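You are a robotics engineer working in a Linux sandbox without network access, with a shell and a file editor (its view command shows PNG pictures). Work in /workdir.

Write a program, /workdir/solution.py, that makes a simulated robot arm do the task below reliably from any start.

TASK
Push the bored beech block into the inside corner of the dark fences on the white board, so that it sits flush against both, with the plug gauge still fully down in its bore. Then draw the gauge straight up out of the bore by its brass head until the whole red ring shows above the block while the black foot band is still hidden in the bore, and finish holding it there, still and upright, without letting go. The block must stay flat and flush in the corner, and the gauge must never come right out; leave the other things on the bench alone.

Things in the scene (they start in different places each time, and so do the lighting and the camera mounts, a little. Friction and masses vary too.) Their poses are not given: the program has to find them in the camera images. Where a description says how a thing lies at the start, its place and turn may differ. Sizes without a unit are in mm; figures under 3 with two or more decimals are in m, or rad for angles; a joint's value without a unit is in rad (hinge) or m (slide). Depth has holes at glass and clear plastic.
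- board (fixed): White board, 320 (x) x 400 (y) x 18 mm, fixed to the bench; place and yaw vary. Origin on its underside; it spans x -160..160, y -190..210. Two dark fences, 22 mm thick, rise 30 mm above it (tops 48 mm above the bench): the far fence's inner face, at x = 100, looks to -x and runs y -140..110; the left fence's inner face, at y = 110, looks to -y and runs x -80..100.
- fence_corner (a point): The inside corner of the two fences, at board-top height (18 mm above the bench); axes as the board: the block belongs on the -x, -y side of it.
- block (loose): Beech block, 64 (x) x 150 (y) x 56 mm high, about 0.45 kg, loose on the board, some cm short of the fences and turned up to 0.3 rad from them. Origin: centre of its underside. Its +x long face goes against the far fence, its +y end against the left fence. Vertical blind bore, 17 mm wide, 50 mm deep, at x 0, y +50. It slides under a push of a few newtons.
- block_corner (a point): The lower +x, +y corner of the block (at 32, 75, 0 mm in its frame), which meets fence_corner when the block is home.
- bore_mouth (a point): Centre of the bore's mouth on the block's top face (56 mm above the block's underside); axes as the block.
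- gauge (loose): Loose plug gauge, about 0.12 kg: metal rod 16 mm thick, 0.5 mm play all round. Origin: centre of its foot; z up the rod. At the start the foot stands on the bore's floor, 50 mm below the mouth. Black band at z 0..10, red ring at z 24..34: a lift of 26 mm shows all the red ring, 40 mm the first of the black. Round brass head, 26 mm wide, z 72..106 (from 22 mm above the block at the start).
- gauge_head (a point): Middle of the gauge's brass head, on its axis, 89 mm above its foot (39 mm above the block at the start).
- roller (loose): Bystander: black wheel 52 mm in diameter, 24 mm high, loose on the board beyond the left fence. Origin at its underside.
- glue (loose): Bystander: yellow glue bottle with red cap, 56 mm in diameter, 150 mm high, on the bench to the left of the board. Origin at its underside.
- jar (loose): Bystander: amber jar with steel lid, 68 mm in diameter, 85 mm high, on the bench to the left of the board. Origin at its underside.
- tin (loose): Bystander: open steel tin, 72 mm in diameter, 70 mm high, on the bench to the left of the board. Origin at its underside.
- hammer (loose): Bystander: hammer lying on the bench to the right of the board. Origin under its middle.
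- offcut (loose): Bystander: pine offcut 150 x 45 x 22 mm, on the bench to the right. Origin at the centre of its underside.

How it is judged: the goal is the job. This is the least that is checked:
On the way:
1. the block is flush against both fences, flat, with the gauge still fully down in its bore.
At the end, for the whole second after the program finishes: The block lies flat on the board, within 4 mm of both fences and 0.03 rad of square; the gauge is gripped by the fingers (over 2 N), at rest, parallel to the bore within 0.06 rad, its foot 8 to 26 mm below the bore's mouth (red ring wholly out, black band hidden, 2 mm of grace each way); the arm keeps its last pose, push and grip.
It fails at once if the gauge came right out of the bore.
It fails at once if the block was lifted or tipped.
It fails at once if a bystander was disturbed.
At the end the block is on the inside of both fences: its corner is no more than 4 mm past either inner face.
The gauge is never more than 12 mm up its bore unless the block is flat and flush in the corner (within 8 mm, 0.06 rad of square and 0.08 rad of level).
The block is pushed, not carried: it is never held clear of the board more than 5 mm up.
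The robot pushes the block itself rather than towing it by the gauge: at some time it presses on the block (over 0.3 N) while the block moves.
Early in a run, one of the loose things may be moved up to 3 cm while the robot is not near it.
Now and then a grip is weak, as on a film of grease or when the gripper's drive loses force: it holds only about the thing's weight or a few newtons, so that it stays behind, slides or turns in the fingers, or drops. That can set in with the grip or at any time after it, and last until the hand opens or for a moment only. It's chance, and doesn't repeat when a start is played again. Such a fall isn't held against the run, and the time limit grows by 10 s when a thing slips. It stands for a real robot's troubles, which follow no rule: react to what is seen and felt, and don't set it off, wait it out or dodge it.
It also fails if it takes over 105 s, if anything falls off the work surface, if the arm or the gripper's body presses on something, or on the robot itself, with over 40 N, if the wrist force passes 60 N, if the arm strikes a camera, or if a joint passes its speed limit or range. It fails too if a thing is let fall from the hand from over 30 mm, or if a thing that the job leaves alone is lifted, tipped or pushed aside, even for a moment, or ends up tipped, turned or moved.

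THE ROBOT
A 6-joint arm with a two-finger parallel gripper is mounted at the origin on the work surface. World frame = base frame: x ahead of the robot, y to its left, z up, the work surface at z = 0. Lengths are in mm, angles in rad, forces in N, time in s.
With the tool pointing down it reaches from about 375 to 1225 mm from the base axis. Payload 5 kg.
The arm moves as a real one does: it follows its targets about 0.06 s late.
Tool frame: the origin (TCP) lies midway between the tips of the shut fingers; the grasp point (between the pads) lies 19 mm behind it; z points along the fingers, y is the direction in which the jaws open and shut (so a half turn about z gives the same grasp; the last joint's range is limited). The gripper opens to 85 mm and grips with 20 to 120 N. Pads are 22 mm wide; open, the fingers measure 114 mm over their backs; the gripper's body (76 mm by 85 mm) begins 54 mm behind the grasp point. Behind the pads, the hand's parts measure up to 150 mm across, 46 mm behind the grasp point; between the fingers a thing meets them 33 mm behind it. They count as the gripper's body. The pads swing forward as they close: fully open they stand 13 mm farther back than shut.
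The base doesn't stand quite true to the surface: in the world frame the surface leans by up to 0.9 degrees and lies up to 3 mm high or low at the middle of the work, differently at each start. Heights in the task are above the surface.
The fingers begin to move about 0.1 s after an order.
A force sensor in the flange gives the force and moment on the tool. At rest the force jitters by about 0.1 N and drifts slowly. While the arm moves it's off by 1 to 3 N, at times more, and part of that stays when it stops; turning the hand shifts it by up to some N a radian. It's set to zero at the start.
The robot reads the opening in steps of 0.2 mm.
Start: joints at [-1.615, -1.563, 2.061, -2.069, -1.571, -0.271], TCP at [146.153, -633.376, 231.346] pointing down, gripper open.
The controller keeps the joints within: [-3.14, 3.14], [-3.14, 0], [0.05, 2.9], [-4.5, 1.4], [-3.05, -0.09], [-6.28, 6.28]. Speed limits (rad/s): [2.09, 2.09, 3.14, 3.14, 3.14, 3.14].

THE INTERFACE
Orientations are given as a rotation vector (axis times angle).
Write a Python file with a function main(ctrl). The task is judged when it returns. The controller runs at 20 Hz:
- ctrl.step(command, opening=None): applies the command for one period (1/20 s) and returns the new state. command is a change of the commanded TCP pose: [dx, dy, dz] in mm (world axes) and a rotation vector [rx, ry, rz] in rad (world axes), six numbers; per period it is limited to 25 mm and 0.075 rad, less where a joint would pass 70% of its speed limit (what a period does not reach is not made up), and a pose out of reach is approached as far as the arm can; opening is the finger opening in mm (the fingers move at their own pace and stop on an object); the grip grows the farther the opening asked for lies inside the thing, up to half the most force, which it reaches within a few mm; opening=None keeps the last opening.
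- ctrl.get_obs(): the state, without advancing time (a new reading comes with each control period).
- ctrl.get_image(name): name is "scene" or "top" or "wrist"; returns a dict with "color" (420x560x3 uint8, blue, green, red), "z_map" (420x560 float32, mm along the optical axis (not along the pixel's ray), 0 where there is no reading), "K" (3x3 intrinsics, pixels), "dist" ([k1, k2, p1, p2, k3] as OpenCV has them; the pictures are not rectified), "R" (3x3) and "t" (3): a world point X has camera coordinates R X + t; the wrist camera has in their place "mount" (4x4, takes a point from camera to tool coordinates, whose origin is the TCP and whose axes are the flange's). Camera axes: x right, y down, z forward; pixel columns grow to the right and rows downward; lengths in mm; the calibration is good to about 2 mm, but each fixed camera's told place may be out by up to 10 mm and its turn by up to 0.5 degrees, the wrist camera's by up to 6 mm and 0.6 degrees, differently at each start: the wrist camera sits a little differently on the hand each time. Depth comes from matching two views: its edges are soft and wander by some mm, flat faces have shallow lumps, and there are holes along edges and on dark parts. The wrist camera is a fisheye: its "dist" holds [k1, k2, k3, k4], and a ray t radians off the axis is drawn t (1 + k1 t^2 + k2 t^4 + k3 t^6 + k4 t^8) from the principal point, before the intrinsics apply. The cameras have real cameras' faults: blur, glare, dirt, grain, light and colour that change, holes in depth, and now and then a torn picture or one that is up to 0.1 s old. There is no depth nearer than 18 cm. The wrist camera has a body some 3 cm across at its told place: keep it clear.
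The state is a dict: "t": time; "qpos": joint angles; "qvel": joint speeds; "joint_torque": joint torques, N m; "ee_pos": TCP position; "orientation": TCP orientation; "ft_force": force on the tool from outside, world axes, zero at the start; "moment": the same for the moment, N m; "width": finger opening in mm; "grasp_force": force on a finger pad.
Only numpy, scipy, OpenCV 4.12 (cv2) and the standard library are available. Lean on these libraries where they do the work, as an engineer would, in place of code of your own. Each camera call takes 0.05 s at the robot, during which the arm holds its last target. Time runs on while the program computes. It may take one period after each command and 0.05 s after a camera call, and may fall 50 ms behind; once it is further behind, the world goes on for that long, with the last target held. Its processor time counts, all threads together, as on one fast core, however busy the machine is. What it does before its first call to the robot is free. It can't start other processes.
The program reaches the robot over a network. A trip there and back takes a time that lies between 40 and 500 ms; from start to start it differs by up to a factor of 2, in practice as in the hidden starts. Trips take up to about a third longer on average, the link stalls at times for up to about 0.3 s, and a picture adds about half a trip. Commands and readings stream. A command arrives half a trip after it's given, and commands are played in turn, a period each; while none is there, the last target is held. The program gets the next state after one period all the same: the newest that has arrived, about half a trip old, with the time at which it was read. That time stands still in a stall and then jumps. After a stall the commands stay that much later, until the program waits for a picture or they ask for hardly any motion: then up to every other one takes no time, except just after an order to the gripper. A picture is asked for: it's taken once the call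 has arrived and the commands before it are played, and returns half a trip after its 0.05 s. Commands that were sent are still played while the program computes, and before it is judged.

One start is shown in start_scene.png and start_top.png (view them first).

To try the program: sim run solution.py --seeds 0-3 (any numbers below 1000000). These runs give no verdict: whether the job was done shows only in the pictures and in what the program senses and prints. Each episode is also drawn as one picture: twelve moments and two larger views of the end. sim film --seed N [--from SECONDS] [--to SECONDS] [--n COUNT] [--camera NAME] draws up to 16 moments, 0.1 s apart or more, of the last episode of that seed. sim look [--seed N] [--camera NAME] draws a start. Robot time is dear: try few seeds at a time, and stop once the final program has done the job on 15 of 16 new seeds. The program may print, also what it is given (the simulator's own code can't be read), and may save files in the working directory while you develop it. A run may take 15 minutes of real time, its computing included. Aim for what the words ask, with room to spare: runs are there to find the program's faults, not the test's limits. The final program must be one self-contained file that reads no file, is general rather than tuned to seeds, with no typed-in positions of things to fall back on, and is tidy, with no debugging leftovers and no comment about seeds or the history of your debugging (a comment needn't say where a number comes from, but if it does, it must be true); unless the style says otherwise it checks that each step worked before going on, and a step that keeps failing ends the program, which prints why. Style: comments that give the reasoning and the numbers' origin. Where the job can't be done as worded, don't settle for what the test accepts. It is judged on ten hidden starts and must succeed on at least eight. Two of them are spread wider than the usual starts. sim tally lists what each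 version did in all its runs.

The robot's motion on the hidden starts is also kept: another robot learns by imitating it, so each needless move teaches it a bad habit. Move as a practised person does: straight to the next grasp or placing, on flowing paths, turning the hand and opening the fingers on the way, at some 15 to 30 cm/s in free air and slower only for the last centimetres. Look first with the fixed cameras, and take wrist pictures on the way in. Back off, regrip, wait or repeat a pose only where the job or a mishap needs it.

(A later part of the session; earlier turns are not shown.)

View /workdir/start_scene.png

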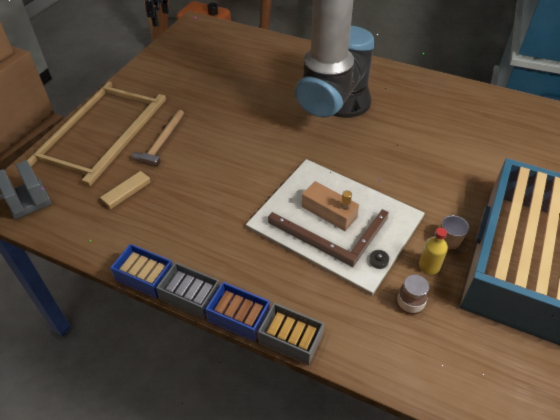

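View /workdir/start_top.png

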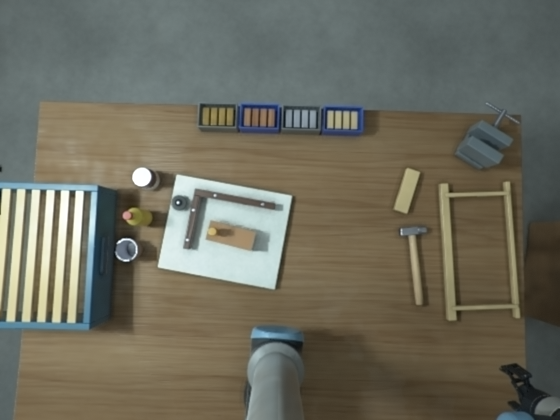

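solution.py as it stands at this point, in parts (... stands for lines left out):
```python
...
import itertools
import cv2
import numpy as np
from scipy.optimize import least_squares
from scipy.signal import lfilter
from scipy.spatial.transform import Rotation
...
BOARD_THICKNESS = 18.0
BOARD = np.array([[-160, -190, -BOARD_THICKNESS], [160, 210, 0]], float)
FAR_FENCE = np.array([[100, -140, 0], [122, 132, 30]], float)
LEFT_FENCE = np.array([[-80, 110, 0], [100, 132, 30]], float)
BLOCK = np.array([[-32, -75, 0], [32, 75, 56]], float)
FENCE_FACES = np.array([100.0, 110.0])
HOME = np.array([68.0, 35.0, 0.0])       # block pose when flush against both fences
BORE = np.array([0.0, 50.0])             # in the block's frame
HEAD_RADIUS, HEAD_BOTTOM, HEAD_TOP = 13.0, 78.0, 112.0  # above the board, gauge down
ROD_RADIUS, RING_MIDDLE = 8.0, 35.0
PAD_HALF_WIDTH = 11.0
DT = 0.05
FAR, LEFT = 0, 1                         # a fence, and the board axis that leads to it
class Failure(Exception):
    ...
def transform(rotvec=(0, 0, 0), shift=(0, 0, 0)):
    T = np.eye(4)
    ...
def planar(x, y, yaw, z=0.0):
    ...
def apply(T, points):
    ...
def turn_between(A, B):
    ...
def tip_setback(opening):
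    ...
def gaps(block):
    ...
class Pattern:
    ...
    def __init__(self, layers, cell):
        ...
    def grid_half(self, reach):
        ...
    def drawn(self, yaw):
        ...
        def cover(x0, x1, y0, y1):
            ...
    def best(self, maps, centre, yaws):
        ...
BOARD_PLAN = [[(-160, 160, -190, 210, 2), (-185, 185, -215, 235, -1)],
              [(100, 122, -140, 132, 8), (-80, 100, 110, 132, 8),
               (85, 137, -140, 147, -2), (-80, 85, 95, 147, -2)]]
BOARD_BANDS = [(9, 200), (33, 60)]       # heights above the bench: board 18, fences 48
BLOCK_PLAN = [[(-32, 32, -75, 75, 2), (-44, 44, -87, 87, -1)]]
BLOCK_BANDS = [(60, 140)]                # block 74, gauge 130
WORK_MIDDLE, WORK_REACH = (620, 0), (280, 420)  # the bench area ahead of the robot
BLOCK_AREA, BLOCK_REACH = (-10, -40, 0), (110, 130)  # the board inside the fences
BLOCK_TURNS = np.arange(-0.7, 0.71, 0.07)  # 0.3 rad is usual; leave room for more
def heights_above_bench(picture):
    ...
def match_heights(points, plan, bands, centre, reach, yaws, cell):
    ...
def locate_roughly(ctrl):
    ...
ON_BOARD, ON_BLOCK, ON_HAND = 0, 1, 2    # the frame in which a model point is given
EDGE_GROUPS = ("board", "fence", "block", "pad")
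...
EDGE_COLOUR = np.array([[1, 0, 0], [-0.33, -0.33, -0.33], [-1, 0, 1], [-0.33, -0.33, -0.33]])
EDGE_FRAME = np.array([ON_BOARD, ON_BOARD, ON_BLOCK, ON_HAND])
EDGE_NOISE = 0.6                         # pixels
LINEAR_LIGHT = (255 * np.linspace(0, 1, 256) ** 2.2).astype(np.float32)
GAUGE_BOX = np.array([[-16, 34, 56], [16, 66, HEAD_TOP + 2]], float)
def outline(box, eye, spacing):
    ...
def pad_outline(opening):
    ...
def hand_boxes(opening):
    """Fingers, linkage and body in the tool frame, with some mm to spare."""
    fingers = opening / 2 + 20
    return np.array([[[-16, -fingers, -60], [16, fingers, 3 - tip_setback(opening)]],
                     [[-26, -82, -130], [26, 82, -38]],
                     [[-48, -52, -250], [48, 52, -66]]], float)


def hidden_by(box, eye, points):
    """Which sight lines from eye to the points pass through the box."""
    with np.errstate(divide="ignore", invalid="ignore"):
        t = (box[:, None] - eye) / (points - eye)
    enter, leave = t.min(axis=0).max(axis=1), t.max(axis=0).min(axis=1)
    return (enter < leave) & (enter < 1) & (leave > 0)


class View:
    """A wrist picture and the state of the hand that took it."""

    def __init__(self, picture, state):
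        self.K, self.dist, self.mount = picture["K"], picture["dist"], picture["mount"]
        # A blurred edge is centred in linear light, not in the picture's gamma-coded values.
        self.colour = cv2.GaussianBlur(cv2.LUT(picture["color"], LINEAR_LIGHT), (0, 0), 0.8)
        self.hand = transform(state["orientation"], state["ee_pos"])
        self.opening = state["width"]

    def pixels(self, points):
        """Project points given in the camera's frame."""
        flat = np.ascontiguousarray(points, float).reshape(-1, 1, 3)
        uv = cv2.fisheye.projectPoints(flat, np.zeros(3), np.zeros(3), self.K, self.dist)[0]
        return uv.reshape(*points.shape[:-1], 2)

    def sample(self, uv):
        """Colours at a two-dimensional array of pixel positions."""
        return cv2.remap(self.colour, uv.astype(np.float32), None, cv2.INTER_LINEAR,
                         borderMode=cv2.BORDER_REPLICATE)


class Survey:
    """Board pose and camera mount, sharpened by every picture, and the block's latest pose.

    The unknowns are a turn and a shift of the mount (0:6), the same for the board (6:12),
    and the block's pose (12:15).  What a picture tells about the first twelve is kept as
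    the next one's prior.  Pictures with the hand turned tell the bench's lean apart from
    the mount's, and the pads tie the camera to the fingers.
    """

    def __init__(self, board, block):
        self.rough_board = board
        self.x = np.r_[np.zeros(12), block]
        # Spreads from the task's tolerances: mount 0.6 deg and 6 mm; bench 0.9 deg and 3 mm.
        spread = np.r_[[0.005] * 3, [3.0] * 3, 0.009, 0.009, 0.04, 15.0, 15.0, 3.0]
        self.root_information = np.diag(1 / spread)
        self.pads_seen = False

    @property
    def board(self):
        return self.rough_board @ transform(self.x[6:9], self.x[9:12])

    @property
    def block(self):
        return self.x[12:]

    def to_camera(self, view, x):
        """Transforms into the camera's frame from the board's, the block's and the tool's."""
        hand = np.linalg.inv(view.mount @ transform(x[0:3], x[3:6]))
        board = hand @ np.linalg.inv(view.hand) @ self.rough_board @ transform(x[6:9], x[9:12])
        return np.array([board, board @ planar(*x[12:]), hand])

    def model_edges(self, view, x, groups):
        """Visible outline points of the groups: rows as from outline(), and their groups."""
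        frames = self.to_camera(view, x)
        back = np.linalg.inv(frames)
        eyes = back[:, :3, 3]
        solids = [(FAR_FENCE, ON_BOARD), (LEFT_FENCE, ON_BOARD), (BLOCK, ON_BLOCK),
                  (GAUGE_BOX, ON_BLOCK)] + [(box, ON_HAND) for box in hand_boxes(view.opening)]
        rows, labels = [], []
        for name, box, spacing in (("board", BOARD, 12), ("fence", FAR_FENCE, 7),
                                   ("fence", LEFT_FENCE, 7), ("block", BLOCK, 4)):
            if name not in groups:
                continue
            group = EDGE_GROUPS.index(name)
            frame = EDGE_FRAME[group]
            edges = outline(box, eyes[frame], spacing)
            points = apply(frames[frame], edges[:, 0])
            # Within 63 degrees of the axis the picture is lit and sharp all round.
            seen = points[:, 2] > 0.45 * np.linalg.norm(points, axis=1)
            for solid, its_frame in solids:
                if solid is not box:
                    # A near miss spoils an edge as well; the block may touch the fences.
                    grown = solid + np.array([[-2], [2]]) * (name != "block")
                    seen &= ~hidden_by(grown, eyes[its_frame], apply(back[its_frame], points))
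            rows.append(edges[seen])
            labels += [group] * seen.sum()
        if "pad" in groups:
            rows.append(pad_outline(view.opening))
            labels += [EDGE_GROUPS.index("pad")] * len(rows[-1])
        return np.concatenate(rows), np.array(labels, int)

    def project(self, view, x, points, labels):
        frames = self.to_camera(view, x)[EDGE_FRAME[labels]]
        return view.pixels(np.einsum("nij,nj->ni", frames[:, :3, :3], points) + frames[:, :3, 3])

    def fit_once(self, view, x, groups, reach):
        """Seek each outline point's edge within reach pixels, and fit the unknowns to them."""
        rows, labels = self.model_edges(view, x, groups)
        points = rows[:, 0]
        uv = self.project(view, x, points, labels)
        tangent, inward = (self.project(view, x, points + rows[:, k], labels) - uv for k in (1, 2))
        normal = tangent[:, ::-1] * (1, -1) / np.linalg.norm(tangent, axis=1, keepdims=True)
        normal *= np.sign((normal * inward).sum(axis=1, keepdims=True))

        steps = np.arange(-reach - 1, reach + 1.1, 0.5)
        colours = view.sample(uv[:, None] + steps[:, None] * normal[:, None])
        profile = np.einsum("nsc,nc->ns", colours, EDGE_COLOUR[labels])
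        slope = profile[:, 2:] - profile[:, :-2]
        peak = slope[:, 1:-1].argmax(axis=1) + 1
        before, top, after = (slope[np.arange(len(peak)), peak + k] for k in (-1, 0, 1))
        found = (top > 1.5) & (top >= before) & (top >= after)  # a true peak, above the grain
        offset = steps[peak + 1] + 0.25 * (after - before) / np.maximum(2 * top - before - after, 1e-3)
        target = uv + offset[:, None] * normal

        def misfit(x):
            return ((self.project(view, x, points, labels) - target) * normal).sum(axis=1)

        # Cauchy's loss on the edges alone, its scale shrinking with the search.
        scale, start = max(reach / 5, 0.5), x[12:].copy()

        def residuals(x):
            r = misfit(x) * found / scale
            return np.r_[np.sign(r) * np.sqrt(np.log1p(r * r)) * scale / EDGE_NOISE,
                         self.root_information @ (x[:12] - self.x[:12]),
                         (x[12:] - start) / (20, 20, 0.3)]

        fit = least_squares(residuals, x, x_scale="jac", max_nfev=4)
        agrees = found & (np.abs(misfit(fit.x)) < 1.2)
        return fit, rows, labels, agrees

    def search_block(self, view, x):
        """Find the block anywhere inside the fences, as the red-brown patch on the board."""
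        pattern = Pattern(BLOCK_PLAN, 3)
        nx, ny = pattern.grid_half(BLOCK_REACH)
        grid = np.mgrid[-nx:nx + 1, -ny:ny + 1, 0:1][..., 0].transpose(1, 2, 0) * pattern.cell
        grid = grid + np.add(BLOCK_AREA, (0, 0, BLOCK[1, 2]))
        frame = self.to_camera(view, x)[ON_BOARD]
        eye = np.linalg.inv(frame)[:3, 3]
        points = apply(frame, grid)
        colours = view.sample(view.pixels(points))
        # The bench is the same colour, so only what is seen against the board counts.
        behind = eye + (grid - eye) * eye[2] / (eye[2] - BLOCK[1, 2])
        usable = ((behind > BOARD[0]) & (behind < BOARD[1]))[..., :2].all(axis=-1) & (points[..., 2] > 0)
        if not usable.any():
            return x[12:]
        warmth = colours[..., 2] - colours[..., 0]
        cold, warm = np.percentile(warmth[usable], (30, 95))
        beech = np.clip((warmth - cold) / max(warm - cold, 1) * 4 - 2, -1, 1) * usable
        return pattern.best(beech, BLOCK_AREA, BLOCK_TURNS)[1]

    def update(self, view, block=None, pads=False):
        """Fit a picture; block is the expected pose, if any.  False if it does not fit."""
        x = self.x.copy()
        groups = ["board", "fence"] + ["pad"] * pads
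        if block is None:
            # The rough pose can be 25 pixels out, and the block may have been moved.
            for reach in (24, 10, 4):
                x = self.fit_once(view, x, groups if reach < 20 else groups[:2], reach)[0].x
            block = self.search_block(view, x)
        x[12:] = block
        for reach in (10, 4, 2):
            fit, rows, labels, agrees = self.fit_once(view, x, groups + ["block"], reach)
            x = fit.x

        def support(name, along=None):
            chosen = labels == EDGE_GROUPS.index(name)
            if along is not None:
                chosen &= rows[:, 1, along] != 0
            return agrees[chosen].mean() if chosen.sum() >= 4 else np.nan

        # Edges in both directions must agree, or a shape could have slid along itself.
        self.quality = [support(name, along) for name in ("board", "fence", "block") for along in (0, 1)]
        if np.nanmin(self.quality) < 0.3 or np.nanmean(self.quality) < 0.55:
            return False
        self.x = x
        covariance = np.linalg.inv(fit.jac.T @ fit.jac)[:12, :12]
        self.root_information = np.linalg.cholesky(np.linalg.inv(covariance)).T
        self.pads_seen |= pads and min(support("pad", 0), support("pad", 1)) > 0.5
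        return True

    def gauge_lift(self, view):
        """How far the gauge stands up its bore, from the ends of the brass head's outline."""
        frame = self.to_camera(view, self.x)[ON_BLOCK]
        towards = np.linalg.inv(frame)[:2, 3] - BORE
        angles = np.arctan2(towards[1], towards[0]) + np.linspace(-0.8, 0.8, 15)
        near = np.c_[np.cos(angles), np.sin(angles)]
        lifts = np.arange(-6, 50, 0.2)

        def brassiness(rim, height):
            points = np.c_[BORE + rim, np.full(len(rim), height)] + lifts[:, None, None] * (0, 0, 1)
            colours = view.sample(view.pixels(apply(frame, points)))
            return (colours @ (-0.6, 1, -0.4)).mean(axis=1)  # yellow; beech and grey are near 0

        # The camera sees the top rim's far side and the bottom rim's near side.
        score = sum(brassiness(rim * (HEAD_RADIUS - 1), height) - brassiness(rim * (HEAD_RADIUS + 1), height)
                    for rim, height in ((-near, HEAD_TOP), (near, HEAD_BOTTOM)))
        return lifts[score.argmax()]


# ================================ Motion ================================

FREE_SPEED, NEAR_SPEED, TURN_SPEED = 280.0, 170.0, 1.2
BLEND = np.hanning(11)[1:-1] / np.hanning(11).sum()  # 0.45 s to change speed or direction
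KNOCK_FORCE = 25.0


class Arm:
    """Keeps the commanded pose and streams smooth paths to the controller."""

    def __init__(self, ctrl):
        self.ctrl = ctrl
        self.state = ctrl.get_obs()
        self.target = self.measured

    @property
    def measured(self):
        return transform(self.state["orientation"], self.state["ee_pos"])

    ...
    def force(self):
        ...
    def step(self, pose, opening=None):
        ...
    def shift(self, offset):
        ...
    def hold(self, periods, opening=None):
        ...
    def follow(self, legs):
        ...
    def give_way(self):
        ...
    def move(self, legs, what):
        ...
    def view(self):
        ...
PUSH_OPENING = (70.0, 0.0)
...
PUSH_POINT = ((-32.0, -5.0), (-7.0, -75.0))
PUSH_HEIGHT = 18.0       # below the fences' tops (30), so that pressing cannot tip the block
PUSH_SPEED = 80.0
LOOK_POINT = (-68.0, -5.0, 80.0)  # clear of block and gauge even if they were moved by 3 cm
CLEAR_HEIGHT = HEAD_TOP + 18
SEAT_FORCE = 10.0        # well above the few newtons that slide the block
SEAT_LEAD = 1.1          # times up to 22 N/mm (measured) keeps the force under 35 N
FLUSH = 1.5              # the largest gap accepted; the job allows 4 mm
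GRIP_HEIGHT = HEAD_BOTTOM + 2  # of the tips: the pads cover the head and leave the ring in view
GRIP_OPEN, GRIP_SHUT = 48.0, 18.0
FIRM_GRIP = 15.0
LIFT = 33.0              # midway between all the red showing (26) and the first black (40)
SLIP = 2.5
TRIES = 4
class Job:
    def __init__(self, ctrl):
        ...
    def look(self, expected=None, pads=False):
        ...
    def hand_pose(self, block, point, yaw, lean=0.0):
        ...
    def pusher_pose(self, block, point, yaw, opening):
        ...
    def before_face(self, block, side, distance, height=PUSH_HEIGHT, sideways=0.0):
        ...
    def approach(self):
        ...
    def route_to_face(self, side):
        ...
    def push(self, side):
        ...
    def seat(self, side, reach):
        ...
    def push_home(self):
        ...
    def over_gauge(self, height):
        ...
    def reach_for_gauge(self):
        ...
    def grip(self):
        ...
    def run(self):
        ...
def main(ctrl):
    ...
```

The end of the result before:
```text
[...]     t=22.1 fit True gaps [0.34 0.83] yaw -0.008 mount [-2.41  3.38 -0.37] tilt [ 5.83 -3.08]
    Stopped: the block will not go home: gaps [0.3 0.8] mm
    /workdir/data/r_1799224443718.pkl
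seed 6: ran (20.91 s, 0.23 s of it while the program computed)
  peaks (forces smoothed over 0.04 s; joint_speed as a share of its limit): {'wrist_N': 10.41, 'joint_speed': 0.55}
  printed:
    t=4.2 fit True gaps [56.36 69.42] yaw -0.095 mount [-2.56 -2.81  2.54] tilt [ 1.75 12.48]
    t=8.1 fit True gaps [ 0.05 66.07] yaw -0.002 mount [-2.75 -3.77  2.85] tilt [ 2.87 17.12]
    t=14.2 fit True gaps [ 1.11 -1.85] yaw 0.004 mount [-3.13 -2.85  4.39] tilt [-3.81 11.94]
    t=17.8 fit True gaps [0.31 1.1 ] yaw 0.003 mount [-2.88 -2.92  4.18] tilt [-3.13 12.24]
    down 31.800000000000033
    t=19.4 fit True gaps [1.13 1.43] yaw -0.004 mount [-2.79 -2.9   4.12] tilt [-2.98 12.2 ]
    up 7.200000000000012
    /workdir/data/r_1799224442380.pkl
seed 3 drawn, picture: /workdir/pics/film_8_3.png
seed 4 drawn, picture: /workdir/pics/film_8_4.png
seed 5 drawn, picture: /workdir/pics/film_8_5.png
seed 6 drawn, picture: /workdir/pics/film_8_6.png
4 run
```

```bash
cd /workdir; cat > dev/lg.py <<'E'
import sys;sys.path.insert(0,'.')
from solution import *
import pickle,glob
np.set_printoptions(precision=2,suppress=True,linewidth=200)
f=sys.argv[1]; ev=pickle.load(open(glob.glob('data/r_*%s*.pkl'%f)[0],'rb'))
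B=[e for e in ev if e[0]=='fit'][-1][5]; Bi=np.linalg.inv(B)
t0,t1,st=float(sys.argv[2]),float(sys.argv[3]),int(sys.argv[4])
p=ev[0][1]['ee_pos'].copy();t=0;n=0
for e in ev:
    if e[0]=='step':
        p+=e[1][:3];o=e[3];t=o['t'];n+=1
        if t0<t<t1 and n%st==0: print('%.2f'%t,apply(Bi,p),apply(Bi,o['ee_pos']),'F',Bi[:3,:3]@o['ft_force'],'w %.1f g %.1f'%(o['width'],o['grasp_force']))
    elif e[0] in('begin','end') and t0<t<t1: print(e)
    elif e[0]=='img' and t0<t<t1: print('img')
E
python3 dev/lg.py 448954 3.5 9.5 3; echo; python3 dev/lg.py 443718 9 15 3; echo; python3 dev/lg.py 465958 12 20 2
cat > dev/v4.py <<'E'
import pickle,glob,cv2,numpy as np,sys
ims=[]
for f in sorted(glob.glob('data/r_*.pkl'))[-int(sys.argv[1]):]:
    ev=pickle.load(open(f,'rb'))
    if not any(e[0]=='begin' and e[1]=='grip' for e in ev): continue
    I=[e[2]['color'] for e in ev if e[0]=='img'][-2:]
    ims.append(np.vstack([cv2.resize(i[180:310,250:360],None,fx=4,fy=4,interpolation=cv2.INTER_CUBIC) for i in I]))
cv2.imwrite('pics/v.png',np.hstack(ims))
E
python3 dev/v4.py 4
```

View /workdir/pics/v.png

```text
3.73 [-81.94 -33.99  66.88] [-82.08 -33.96  66.96] F [ 3.68 -0.78  0.97] w 70.0 g 0.0
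3.85 [-77.04 -35.03  63.57] [-81.99 -33.97  66.91] F [ 3.18 -0.63  1.12] w 70.0 g 0.0
3.97 [-63.18 -37.96  51.44] [-79.96 -34.38  65.54] F [ 2.18 -1.15  0.57] w 70.0 g 0.0
3.97 [-52.39 -40.11  31.1 ] [-79.96 -34.38  65.54] F [ 2.18 -1.15  0.57] w 70.0 g 0.0
4.32 [-46.75 -41.08  13.59] [-64.03 -37.68  52.33] F [ 2.66 -1.1   0.18] w 70.0 g 0.0
4.46 [-41.02 -42.07   8.06] [-53.13 -40.04  34.02] F [ 3.65 -1.45 -0.19] w 70.0 g 0.0
4.62 [-33.54 -43.64   7.23] [-46.89 -41.08  13.8 ] F [ 3.44 -0.58 -0.53] w 70.0 g 0.0
4.77 [-23.08 -46.23   7.  ] [-41.55 -41.93   7.98] F [ 3.55 -1.31  0.8 ] w 70.0 g 0.0
4.92 [-11.42 -48.73   6.96] [-34.18 -43.51   7.14] F [1.89 0.13 1.71] w 70.0 g 0.5
5.05 [  0.45 -49.72   6.92] [-25.12 -45.66   6.96] F [2.06 0.53 0.86] w 70.0 g 0.6
5.22 [ 12.26 -49.74   6.89] [-11.54 -48.7    6.95] F [ 3.12 -0.59  0.49] w 70.0 g 0.6
5.36 [ 20.86 -49.7    6.87] [ -1.   -49.7    6.91] F [ 1.35 -0.41  1.22] w 70.0 g 0.7
5.52 [ 23.27 -49.69   6.86] [ 11.49 -49.79   6.9 ] F [ 2.85 -0.29  0.69] w 70.0 g 0.6
('begin', 'seat', (0, 15.0))
5.67 [ 23.33 -49.69   6.86] [ 20.42 -49.77   6.91] F [ 3.41 -0.96  1.68] w 70.0 g 0.5
5.83 [ 23.7  -49.69   6.99] [ 23.29 -49.73   6.89] F [ 2.62 -0.75  1.79] w 70.0 g 0.7
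5.97 [ 24.43 -49.69   7.24] [ 23.37 -49.69   6.89] F [ 2.25 -0.83  1.33] w 70.0 g 0.7
6.12 [ 25.02 -49.69   7.44] [ 24.18 -49.65   7.11] F [ 2.91 -0.58 -0.76] w 70.0 g 0.4
6.27 [ 25.61 -49.68   7.64] [ 24.75 -49.64   7.27] F [ 2.92 -0.71 -0.53] w 70.0 g 0.5
6.41 [ 26.32 -49.68   7.88] [ 25.35 -49.64   7.48] F [ 3.12 -0.96 -0.49] w 70.0 g 0.5
6.57 [ 26.99 -49.68   8.11] [ 26.09 -49.64   7.73] F [ 2.79 -0.61 -0.24] w 70.0 g 0.5
6.64 [ 27.46 -49.68   8.27] [ 26.37 -49.64   7.82] F [ 2.76 -0.91 -0.32] w 70.0 g 0.5
6.88 [ 28.13 -49.68   8.49] [ 27.23 -49.63   8.11] F [ 3.43 -0.69 -0.53] w 70.0 g 0.4
7.03 [ 28.63 -49.67   8.66] [ 27.88 -49.62   8.33] F [ 3.04 -0.82 -0.33] w 70.0 g 0.5
7.17 [ 29.21 -49.67   8.86] [ 28.22 -49.57   8.39] F [ 1.18 -0.56 -0.74] w 70.0 g 1.3
7.31 [ 29.59 -49.67   8.99] [ 28.54 -49.47   8.38] F [-1.54  0.1   0.16] w 70.0 g 2.9
7.47 [ 29.75 -49.67   9.04] [ 28.71 -49.42   8.37] F [-4.83  0.01  1.07] w 70.0 g 4.5
7.62 [ 29.86 -49.67   9.08] [ 28.77 -49.41   8.36] F [-6.36 -0.35  1.66] w 70.0 g 5.2
7.78 [ 29.9  -49.67   9.09] [ 28.81 -49.39   8.35] F [-7.49 -0.36  1.9 ] w 70.0 g 5.7
7.92 [ 29.92 -49.67   9.1 ] [ 28.81 -49.39   8.35] F [-7.69 -0.21  2.15] w 70.0 g 5.9
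8.07 [ 29.94 -49.67   9.11] [ 28.82 -49.38   8.34] F [-7.83 -0.32  2.21] w 70.0 g 6.0
8.22 [ 29.94 -49.67   9.11] [ 28.83 -49.39   8.35] F [-8.1  -0.06  2.44] w 70.0 g 6.1
8.38 [ 29.94 -49.67   9.11] [ 28.83 -49.39   8.35] F [-7.97 -0.13  2.3 ] w 70.0 g 6.1
8.53 [ 29.94 -49.67   9.11] [ 28.85 -49.39   8.36] F [-8.01 -0.19  2.3 ] w 70.0 g 6.1
8.67 [ 29.95 -49.67   9.11] [ 28.83 -49.37   8.35] F [-8.17 -0.19  2.5 ] w 70.0 g 6.1
8.82 [ 29.95 -49.67   9.11] [ 28.83 -49.38   8.34] F [-8.19 -0.28  2.39] w 70.0 g 6.1
8.97 [ 29.95 -49.67   9.11] [ 28.84 -49.39   8.35] F [-8.23 -0.37  2.47] w 70.0 g 6.1
9.12 [ 29.95 -49.67   9.11] [ 28.85 -49.4    8.36] F [-8.06 -0.31  2.46] w 70.0 g 6.1
9.28 [ 29.96 -49.67   9.11] [ 28.84 -49.37   8.35] F [-8.31 -0.28  2.55] w 70.0 g 6.1
9.43 [ 29.96 -49.67   9.11] [ 28.84 -49.39   8.36] F [-8.13 -0.16  2.62] w 70.0 g 6.2

9.07 [ 29.98 -51.86  10.92] [ 28.92 -51.85  10.42] F [-6.63 -4.29 -2.73] w 70.0 g 1.2
9.23 [ 30.21 -51.87  11.  ] [ 29.15 -51.83  10.4 ] F [-10.37  -4.81  -1.53] w 70.0 g 3.1
('end', 'seat', None)
9.28 [ 30.21 -51.87  11.  ] [ 29.14 -51.85  10.38] F [-10.67  -4.87  -1.41] w 70.0 g 3.3
img
('end', 'push', None)
('begin', 'push', (1,))
9.89 [ 28.91 -51.96  10.98] [ 29.25 -51.81  10.37] F [-13.16  -5.21   0.02] w 70.0 g 4.5
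10.07 [ 22.68 -55.01  11.54] [ 29.13 -51.89  10.41] F [-9.58 -4.89 -1.9 ] w 70.0 g 2.9
10.22 [ 15.74 -69.19  14.92] [ 26.53 -52.56  10.96] F [-2.99 -2.96 -1.54] w 70.0 g 0.0
10.37 [ 11.15 -91.49  20.44] [ 20.84 -57.31  12.04] F [-4.33 -2.09 -1.26] w 70.0 g 0.0
10.47 [   7.94 -113.28   25.58] [ 15.99 -67.93  14.52] F [-3.81 -2.54 -1.86] w 58.1 g 0.0
10.66 [   9.94 -129.03   27.98] [ 10.4  -95.06  21.2 ] F [-3.88 -4.58 -2.23] w 30.6 g 0.0
10.81 [  16.2  -139.84   28.15] [   7.89 -116.16   26.04] F [-2.43 -5.62 -2.51] w 7.9 g 0.0
10.97 [  23.23 -149.61   27.88] [  11.13 -131.57   28.07] F [-2.85 -6.38 -0.1 ] w 0.0 g 0.0
11.12 [  33.19 -154.24   25.82] [  17.63 -142.11   28.09] F [-0.63 -7.69 -0.93] w 0.0 g 0.0
11.27 [  47.13 -151.73   21.28] [  25.1  -151.17   27.59] F [-1.83 -7.03 -2.09] w 0.0 g 0.0
11.42 [  58.89 -147.07   17.22] [  36.09 -154.14   24.99] F [-0.73 -8.91 -0.81] w 0.0 g 0.0
11.56 [  62.8  -141.51   15.9 ] [  49.39 -151.17   20.57] F [ 0.92 -8.78 -1.62] w 0.0 g 0.0
11.70 [  62.98 -134.93   15.88] [  59.74 -146.67   17.13] F [ 2.2  -8.73 -0.65] w 0.0 g 0.0
11.84 [  63.01 -125.52   15.93] [  63.   -141.27   15.93] F [ 2.48 -9.41 -1.11] w 0.0 g 0.0
12.02 [  63.05 -113.8    15.99] [  63.02 -133.13   15.86] F [ 2.02 -9.65 -1.03] w 0.0 g 0.0
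12.14 [  63.13 -101.8    16.06] [  63.05 -125.02   15.94] F [ 1.63 -9.96 -0.55] w 0.0 g 0.6
12.31 [ 63.34 -89.8   16.12] [  63.11 -111.97   16.02] F [ 1.16 -9.44 -1.44] w 0.0 g 0.6
12.46 [ 63.65 -77.8   16.18] [ 63.17 -99.95  16.07] F [  1.33 -10.44  -1.06] w -0.0 g 0.8
12.62 [ 63.95 -66.19  16.25] [ 63.35 -87.3   16.12] F [  0.68 -11.14  -0.22] w -0.0 g 1.0
12.76 [ 64.15 -58.77  16.28] [ 63.58 -75.93  16.13] F [  0.5  -10.37  -0.67] w -0.0 g 0.9
12.89 [ 64.19 -57.25  16.29] [ 63.83 -65.84  16.17] F [  0.43 -10.78  -1.52] w -0.0 g 0.8
('begin', 'seat', (1, 15.0))
('end', 'seat', None)
13.07 [ 64.19 -57.24  16.29] [ 63.99 -58.19  16.21] F [  0.22 -10.34  -1.22] w -0.0 g 0.8
img
('end', 'push', None)
('begin', 'push', (1,))
13.52 [ 64.04 -57.22  16.19] [ 64.06 -57.29  16.21] F [  0.63 -10.4   -1.61] w -0.0 g 0.6
13.67 [ 63.19 -57.08  15.6 ] [ 64.04 -57.27  16.2 ] F [  0.67 -10.49  -1.74] w -0.0 g 0.6
13.84 [ 62.55 -56.98  15.16] [ 63.86 -57.28  16.05] F [  2.61 -10.82  -0.12] w 0.0 g 0.7
('begin', 'seat', (1, 15.0))
('end', 'seat', None)
13.98 [ 62.52 -56.98  15.14] [ 63.05 -57.12  15.49] F [  2.65 -10.01  -0.66] w 0.0 g 0.4
img
('end', 'push', None)
('begin', 'push', (1,))
14.47 [ 62.46 -56.96  15.11] [ 62.62 -57.03  15.2 ] F [ 2.54 -9.75 -0.99] w 0.0 g 0.3
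14.60 [ 62.25 -56.87  14.89] [ 62.62 -57.04  15.21] F [ 2.36 -9.53 -0.93] w 0.0 g 0.3
14.78 [ 62.22 -56.79  14.73] [ 62.53 -57.02  15.14] F [ 2.46 -9.98 -0.63] w 0.0 g 0.4
('begin', 'seat', (1, 15.0))
14.93 [ 62.25 -56.41  14.86] [ 62.41 -56.96  14.97] F [  2.53 -10.5    0.12] w 0.0 g 0.6
('end', 'seat', None)

12.12 [ 63.75 -52.66  16.94] [ 63.72 -53.53  16.63] F [-2.82 -3.49 -1.96] w 0.0 g 0.5
12.20 [ 63.75 -52.28  17.07] [ 63.72 -53.28  16.71] F [-3.02 -3.58 -1.98] w 0.0 g 0.5
12.32 [ 63.75 -51.89  17.2 ] [ 63.73 -52.67  16.94] F [-2.52 -3.58 -1.95] w 0.0 g 0.5
12.43 [ 63.75 -51.36  17.39] [ 63.73 -52.31  17.06] F [-2.75 -3.82 -1.76] w 0.0 g 0.5
12.53 [ 63.75 -51.04  17.49] [ 63.71 -51.85  17.2 ] F [-3.02 -3.55 -1.73] w 0.0 g 0.5
12.60 [ 63.75 -50.55  17.67] [ 63.73 -51.48  17.35] F [-2.73 -3.25 -1.66] w 0.0 g 0.5
12.71 [ 63.75 -50.14  17.81] [ 63.73 -51.08  17.48] F [-2.76 -3.45 -2.15] w 0.0 g 0.5
12.80 [ 63.75 -49.8   17.93] [ 63.72 -50.65  17.62] F [-2.9  -3.52 -1.84] w 0.0 g 0.5
12.91 [ 63.75 -49.38  18.07] [ 63.72 -50.23  17.78] F [-2.67 -3.11 -1.93] w 0.0 g 0.5
12.99 [ 63.75 -48.92  18.23] [ 63.72 -49.9   17.88] F [-2.79 -3.35 -2.06] w 0.0 g 0.5
13.11 [ 63.75 -48.51  18.37] [ 63.72 -49.42  18.04] F [-2.96 -3.62 -2.04] w 0.0 g 0.5
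13.20 [ 63.75 -48.12  18.51] [ 63.72 -49.05  18.18] F [-2.85 -4.58 -2.79] w 0.0 g 1.1
13.31 [ 63.75 -47.81  18.61] [ 63.8  -48.86  18.38] F [-3.02 -8.3  -3.92] w 0.0 g 3.0
('end', 'seat', None)
13.41 [ 63.75 -47.76  18.63] [ 63.85 -48.72  18.57] F [ -3.67 -11.77  -4.36] w -0.0 g 4.6
13.50 [ 63.75 -47.76  18.63] [ 63.87 -48.65  18.69] F [ -4.2  -13.56  -4.6 ] w -0.0 g 5.6
img
('end', 'push', None)
('begin', 'reach_for_gauge', ())
13.86 [ 63.64 -48.13  18.44] [ 63.87 -48.61  18.73] F [ -4.32 -13.81  -4.51] w -0.0 g 5.7
13.95 [ 63.08 -50.06  17.94] [ 63.84 -48.67  18.71] F [ -4.3  -12.9   -3.92] w -0.0 g 5.4
14.06 [ 62.13 -53.43  20.11] [ 63.61 -49.16  18.34] F [-3.07 -4.26 -2.95] w 0.0 g 1.2
14.15 [ 61.41 -56.26  28.78] [ 62.76 -50.85  18.18] F [-3.4  -1.99 -1.11] w 0.0 g 0.0
14.26 [ 61.12 -55.71  42.71] [ 61.63 -54.32  22.27] F [-3.15 -2.32 -2.76] w 0.0 g 0.0
14.34 [ 60.88 -49.9   56.81] [ 61.13 -56.15  30.68] F [-2.3  -2.94 -2.38] w 0.0 g 0.0
14.46 [ 60.47 -39.4   69.08] [ 61.08 -54.31  47.26] F [-2.55 -2.58 -0.48] w 0.0 g 0.0
14.56 [ 60.   -26.94  80.55] [ 60.94 -47.69  60.07] F [-2.81 -4.54 -1.35] w 3.6 g 0.0
14.66 [ 59.53 -14.35  91.97] [ 60.46 -36.64  71.88] F [-2.82 -3.66 -1.  ] w 18.4 g 0.0
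14.76 [ 59.05  -1.77 103.38] [ 59.93 -24.    83.34] F [-2.75 -0.86 -0.27] w 33.3 g 0.0
14.83 [ 58.66  10.94 114.48] [ 59.52 -14.49  91.86] F [-3.94 -3.71 -0.2 ] w 44.5 g 0.0
14.93 [ 58.89  24.44 123.4 ] [ 59.07  -1.88 103.29] F [-4.03 -3.07 -0.1 ] w 48.1 g 0.0
14.93 [ 60.28  39.46 128.19] [ 59.07  -1.88 103.29] F [-4.03 -3.07 -0.1 ] w 48.1 g 0.0
15.16 [ 62.66  55.72 129.44] [ 58.83  17.89 119.82] F [-2.39 -2.19  0.08] w 48.1 g 0.0
15.26 [ 65.17  71.14 128.85] [ 58.68  19.01 120.19] F [-3.6  -6.37 -3.09] w 48.1 g 0.0
15.33 [ 66.93  81.89 125.97] [ 59.16  27.65 124.53] F [-3.04 -3.04 -1.01] w 48.1 g 0.0
15.46 [ 67.66  86.4  120.12] [ 61.54  47.21 129.13] F [-3.09 -2.97 -0.16] w 48.1 g 0.0
15.53 [ 67.78  87.1  112.46] [ 63.38  59.48 129.53] F [-1.85 -3.21  0.18] w 48.1 g 0.0
15.63 [ 67.78  87.09 104.46] [ 65.7   74.04 128.43] F [-1.11 -1.54  0.71] w 48.1 g 0.0
15.73 [67.78 87.09 96.46] [ 67.21  83.35 124.81] F [-1.66 -1.78  0.27] w 48.1 g 0.0
15.86 [67.78 87.08 88.8 ] [ 67.8   87.07 116.53] F [-3.32 -2.13 -0.77] w 48.1 g 0.0
15.94 [67.77 87.08 82.98] [ 67.8   87.23 109.88] F [-2.38 -2.69 -0.19] w 48.1 g 0.0
16.06 [67.77 87.07 80.14] [ 67.77  87.13 100.52] F [-3.94 -2.48 -1.08] w 48.1 g 0.0
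16.15 [67.77 87.07 79.52] [67.77 87.1  93.26] F [-2.95 -2.3  -0.48] w 48.1 g 0.0
('end', 'reach_for_gauge', None)
('begin', 'grip', ())
16.24 [67.77 87.07 79.5 ] [67.72 87.09 86.74] F [-2.29 -2.72  0.26] w 48.1 g 0.0
16.32 [67.77 87.07 79.5 ] [67.65 87.11 82.37] F [-2.64 -2.68 -0.66] w 48.1 g 0.0
16.45 [67.77 87.07 79.5 ] [67.62 87.11 79.62] F [-2.91 -2.37 -0.21] w 48.1 g 0.0
16.55 [67.77 87.07 79.5 ] [67.71 87.09 79.41] F [-2.85 -2.45 -0.14] w 48.1 g 0.0
16.66 [67.77 87.07 79.5 ] [67.76 87.09 79.48] F [-3.01 -2.4  -0.2 ] w 34.7 g 0.0
16.75 [67.77 87.07 79.5 ] [67.99 87.   79.71] F [-3.05 -2.29  1.58] w 24.5 g 58.9
('end', 'grip', None)
16.86 [67.77 87.07 79.5 ] [67.96 87.02 79.69] F [-3.38 -2.32  2.42] w 24.5 g 59.0
img
17.31 [67.77 87.07 79.54] [67.82 87.05 79.54] F [-2.77 -2.24  0.38] w 25.4 g 16.4
17.41 [67.78 87.03 80.15] [67.82 87.05 79.55] F [-2.87 -2.4   0.32] w 25.4 g 16.4
17.50 [67.81 86.88 82.14] [67.75 87.05 79.63] F [-2.92 -2.4  -1.43] w 25.4 g 16.2
17.60 [67.87 86.64 85.52] [67.63 87.   80.43] F [-2.74 -2.07 -1.9 ] w 25.4 g 15.9
17.68 [67.93 86.36 89.47] [67.64 86.91 82.25] F [-2.19 -2.32 -1.41] w 25.4 g 15.1
17.81 [67.99 86.07 93.46] [67.74 86.59 86.65] F [-2.84 -1.83 -1.38] w 25.4 g 13.2
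17.91 [68.05 85.78 97.45] [67.85 86.3  90.67] F [-3.42 -2.16 -2.18] w 25.2 g 13.6
18.01 [ 68.11  85.5  101.44] [67.9  86.02 94.65] F [-2.69 -2.74 -2.04] w 25.2 g 16.2
18.11 [ 68.17  85.21 105.42] [67.95 85.72 98.65] F [-3.2  -2.91 -2.31] w 25.0 g 16.2
18.21 [ 68.23  84.95 109.09] [ 68.02  85.44 102.64] F [-1.92 -2.9  -1.62] w 24.8 g 16.2
18.29 [ 68.27  84.76 111.66] [ 68.07  85.21 105.92] F [-2.13 -1.66 -1.6 ] w 24.7 g 16.2
18.39 [ 68.28  84.69 112.73] [ 68.18  84.95 109.32] F [-2.96 -2.76 -1.64] w 24.5 g 16.2
18.49 [ 68.28  84.67 112.9 ] [ 68.22  84.78 111.68] F [-2.39 -2.52 -1.46] w 23.9 g 16.2
18.60 [ 68.28  84.67 112.9 ] [ 68.25  84.71 112.74] F [-2.56 -2.21 -1.91] w 23.4 g 16.2
img
```

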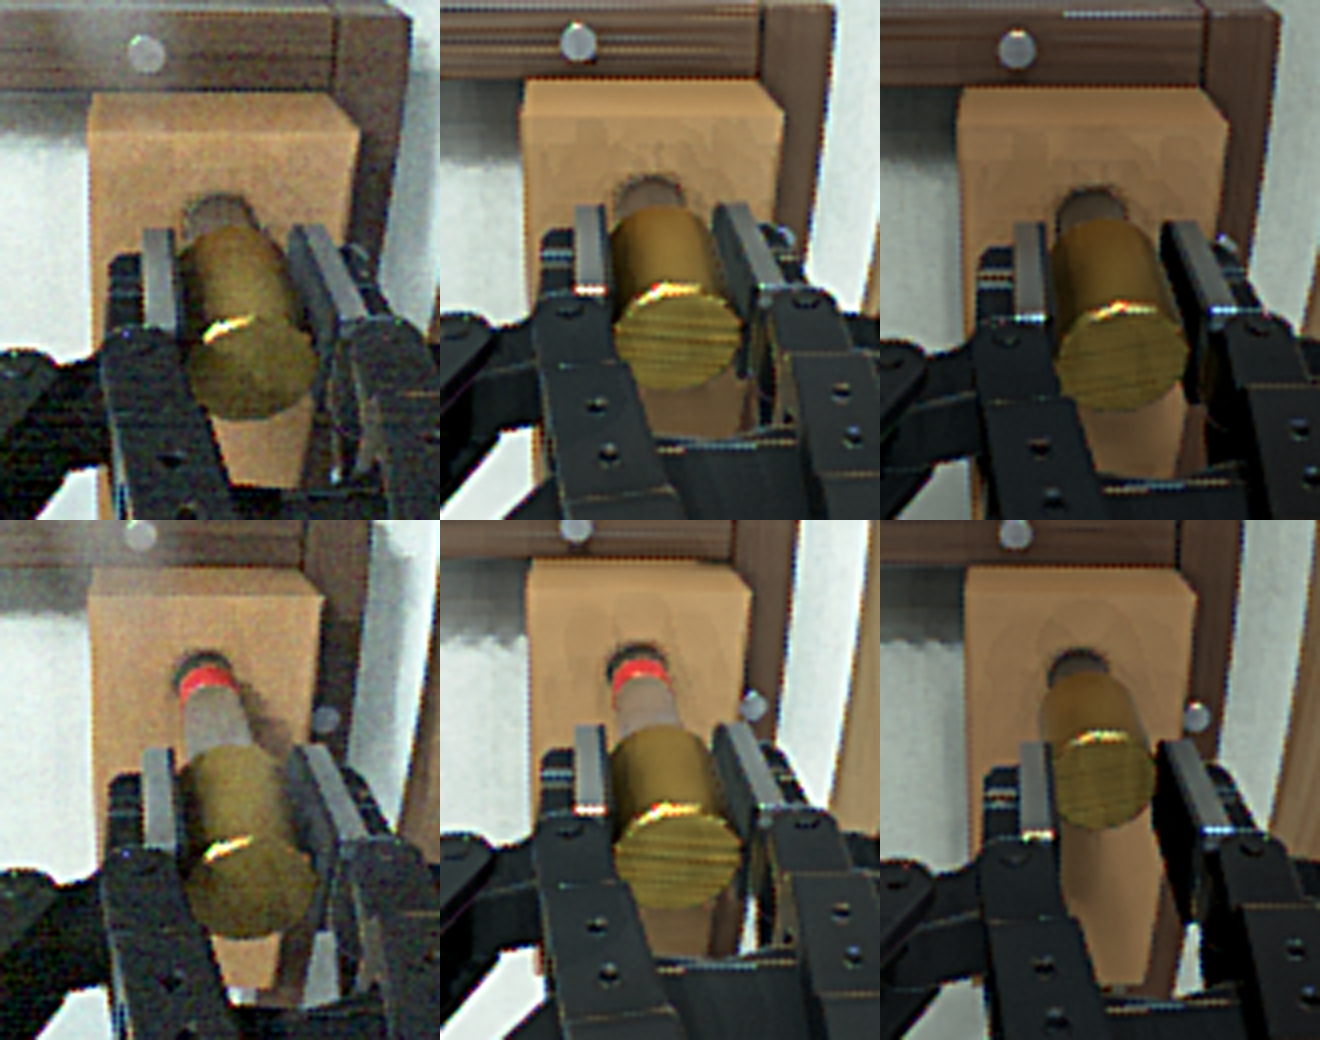

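```bash
cd /workdir; python3 - <<'E'
s=open('solution.py').read()
s=s.replace('''    fingers = opening / 2 + 20
    return np.array([[[-16, -fingers, -60], [16, fingers, 3 - tip_setback(opening)]],
                     [[-26, -82, -130], [26, 82, -38]],
                     [[-48, -52, -250], [48, 52, -66]]], float)''','''    fingers = opening / 2 + 20
    return np.array([[[-14, -fingers, -60], [14, fingers, 2 - tip_setback(opening)]],
                     [[-20, -80, -130], [20, 80, -42]],
                     [[-32, -48, -250], [32, 48, -72]]], float)''')
open('solution.py','w').write(s)
E
cat > dev/util.py <<'E'
import sys;sys.path.insert(0,'.')
import solution as so
from solution import *
import pickle,glob,time
np.set_printoptions(precision=2,suppress=True,linewidth=220)
def load(f):
    ev=pickle.load(open(f,'rb')); views=[];touch={};stage=None;fixed={}; seat=None
    for i,e in enumerate(ev):
        if e[0]=='begin':
            if e[1]=='seat': seat=(e[2][0],[])
            else: stage=e[1]+(str(e[2][0]) if e[1]=='push' else '')
        if e[0]=='step' and seat: seat[1].append(e[3])
        if e[0]=='img':
            if seat:
                g=np.array([o['grasp_force'] for o in seat[1]]); k=np.flatnonzero(g>2.0)
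                if len(k) and seat[0] not in touch: touch[seat[0]]=seat[1][k[0]]
                seat=None
            if e[1]=='wrist': views.append((stage,e[2],ev[i+1][1]))
            else: fixed[e[1]]=e[2]
    class C:
        def get_image(s,n): return fixed[n]
    return C(),views,touch,ev
def tip(B,o): return apply(np.linalg.inv(B)@transform(o['orientation'],o['ee_pos']),(11,0,-tip_setback(o['width'])))
def terr(B,touch): return np.array([tip(B,touch[k])[k]-(36,-40)[k] if k in touch else np.nan for k in(0,1)])
E
cat > dev/batch2.py <<'E'
from util import *
exec(open('dev/batch.py').read().split("def measure")[1].split("D=pickle")[0].join(["def measure",""]).replace("t>3","t>1.5"))
for f in sorted(glob.glob('data/r_*.pkl')):
    C,views,touch,ev=load(f); S=Survey(*locate_roughly(C)); M=[]; print(f)
    for i,(st,im,o) in enumerate(views[:5]):
        v=View(im,o); g=None if i==0 else (np.r_[68,S.block[1],0] if st=='push0' else HOME)
        ok=S.update(v,g,i==0); print(' ',st,ok,gaps(S.block),terr(S.board,touch),S.x[:3]*1e3,S.x[3:6],S.x[6:9]*1e3,S.x[9:12])
        M.append((st,v,S.block.copy(),*measure(S,v,S.x,['board','fence']+['pad']*(i==0),2.2)))
    def res(z):
        out=[]
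        for st,v,b,rows,l,t,n in M:
            P=rows[:,0].copy(); k=np.where(l==3,2+np.argmax(abs(rows[:,1]),1),l)
            out.append(((S.project(v,np.r_[z[:12],b],P,l)-t)*n).sum(1)+z[12+k])
        return np.concatenate(out)
    z=least_squares(res,np.r_[S.x[:12],np.zeros(5)],loss='cauchy',f_scale=.3,x_scale='jac').x
    print('  batch bias(board,fence,padx,pady,padz)',z[12:],terr(S.rough_board@transform(z[6:9],z[9:12]),touch),z[:3]*1e3,z[3:6],z[6:9]*1e3,z[9:12],np.median(abs(res(z))))
E
PYTHONPATH=dev python3 dev/batch2.py
```

```text
Traceback (most recent call last):
  File "/workdir/dev/batch2.py", line 1, in <module>
    from util import *
  File "/workdir/dev/util.py", line 2, in <module>
    import solution as so
  File "/workdir/solution.py", line 14, in <module>
    import cv2
ModuleNotFoundError: No module named 'cv2'
```

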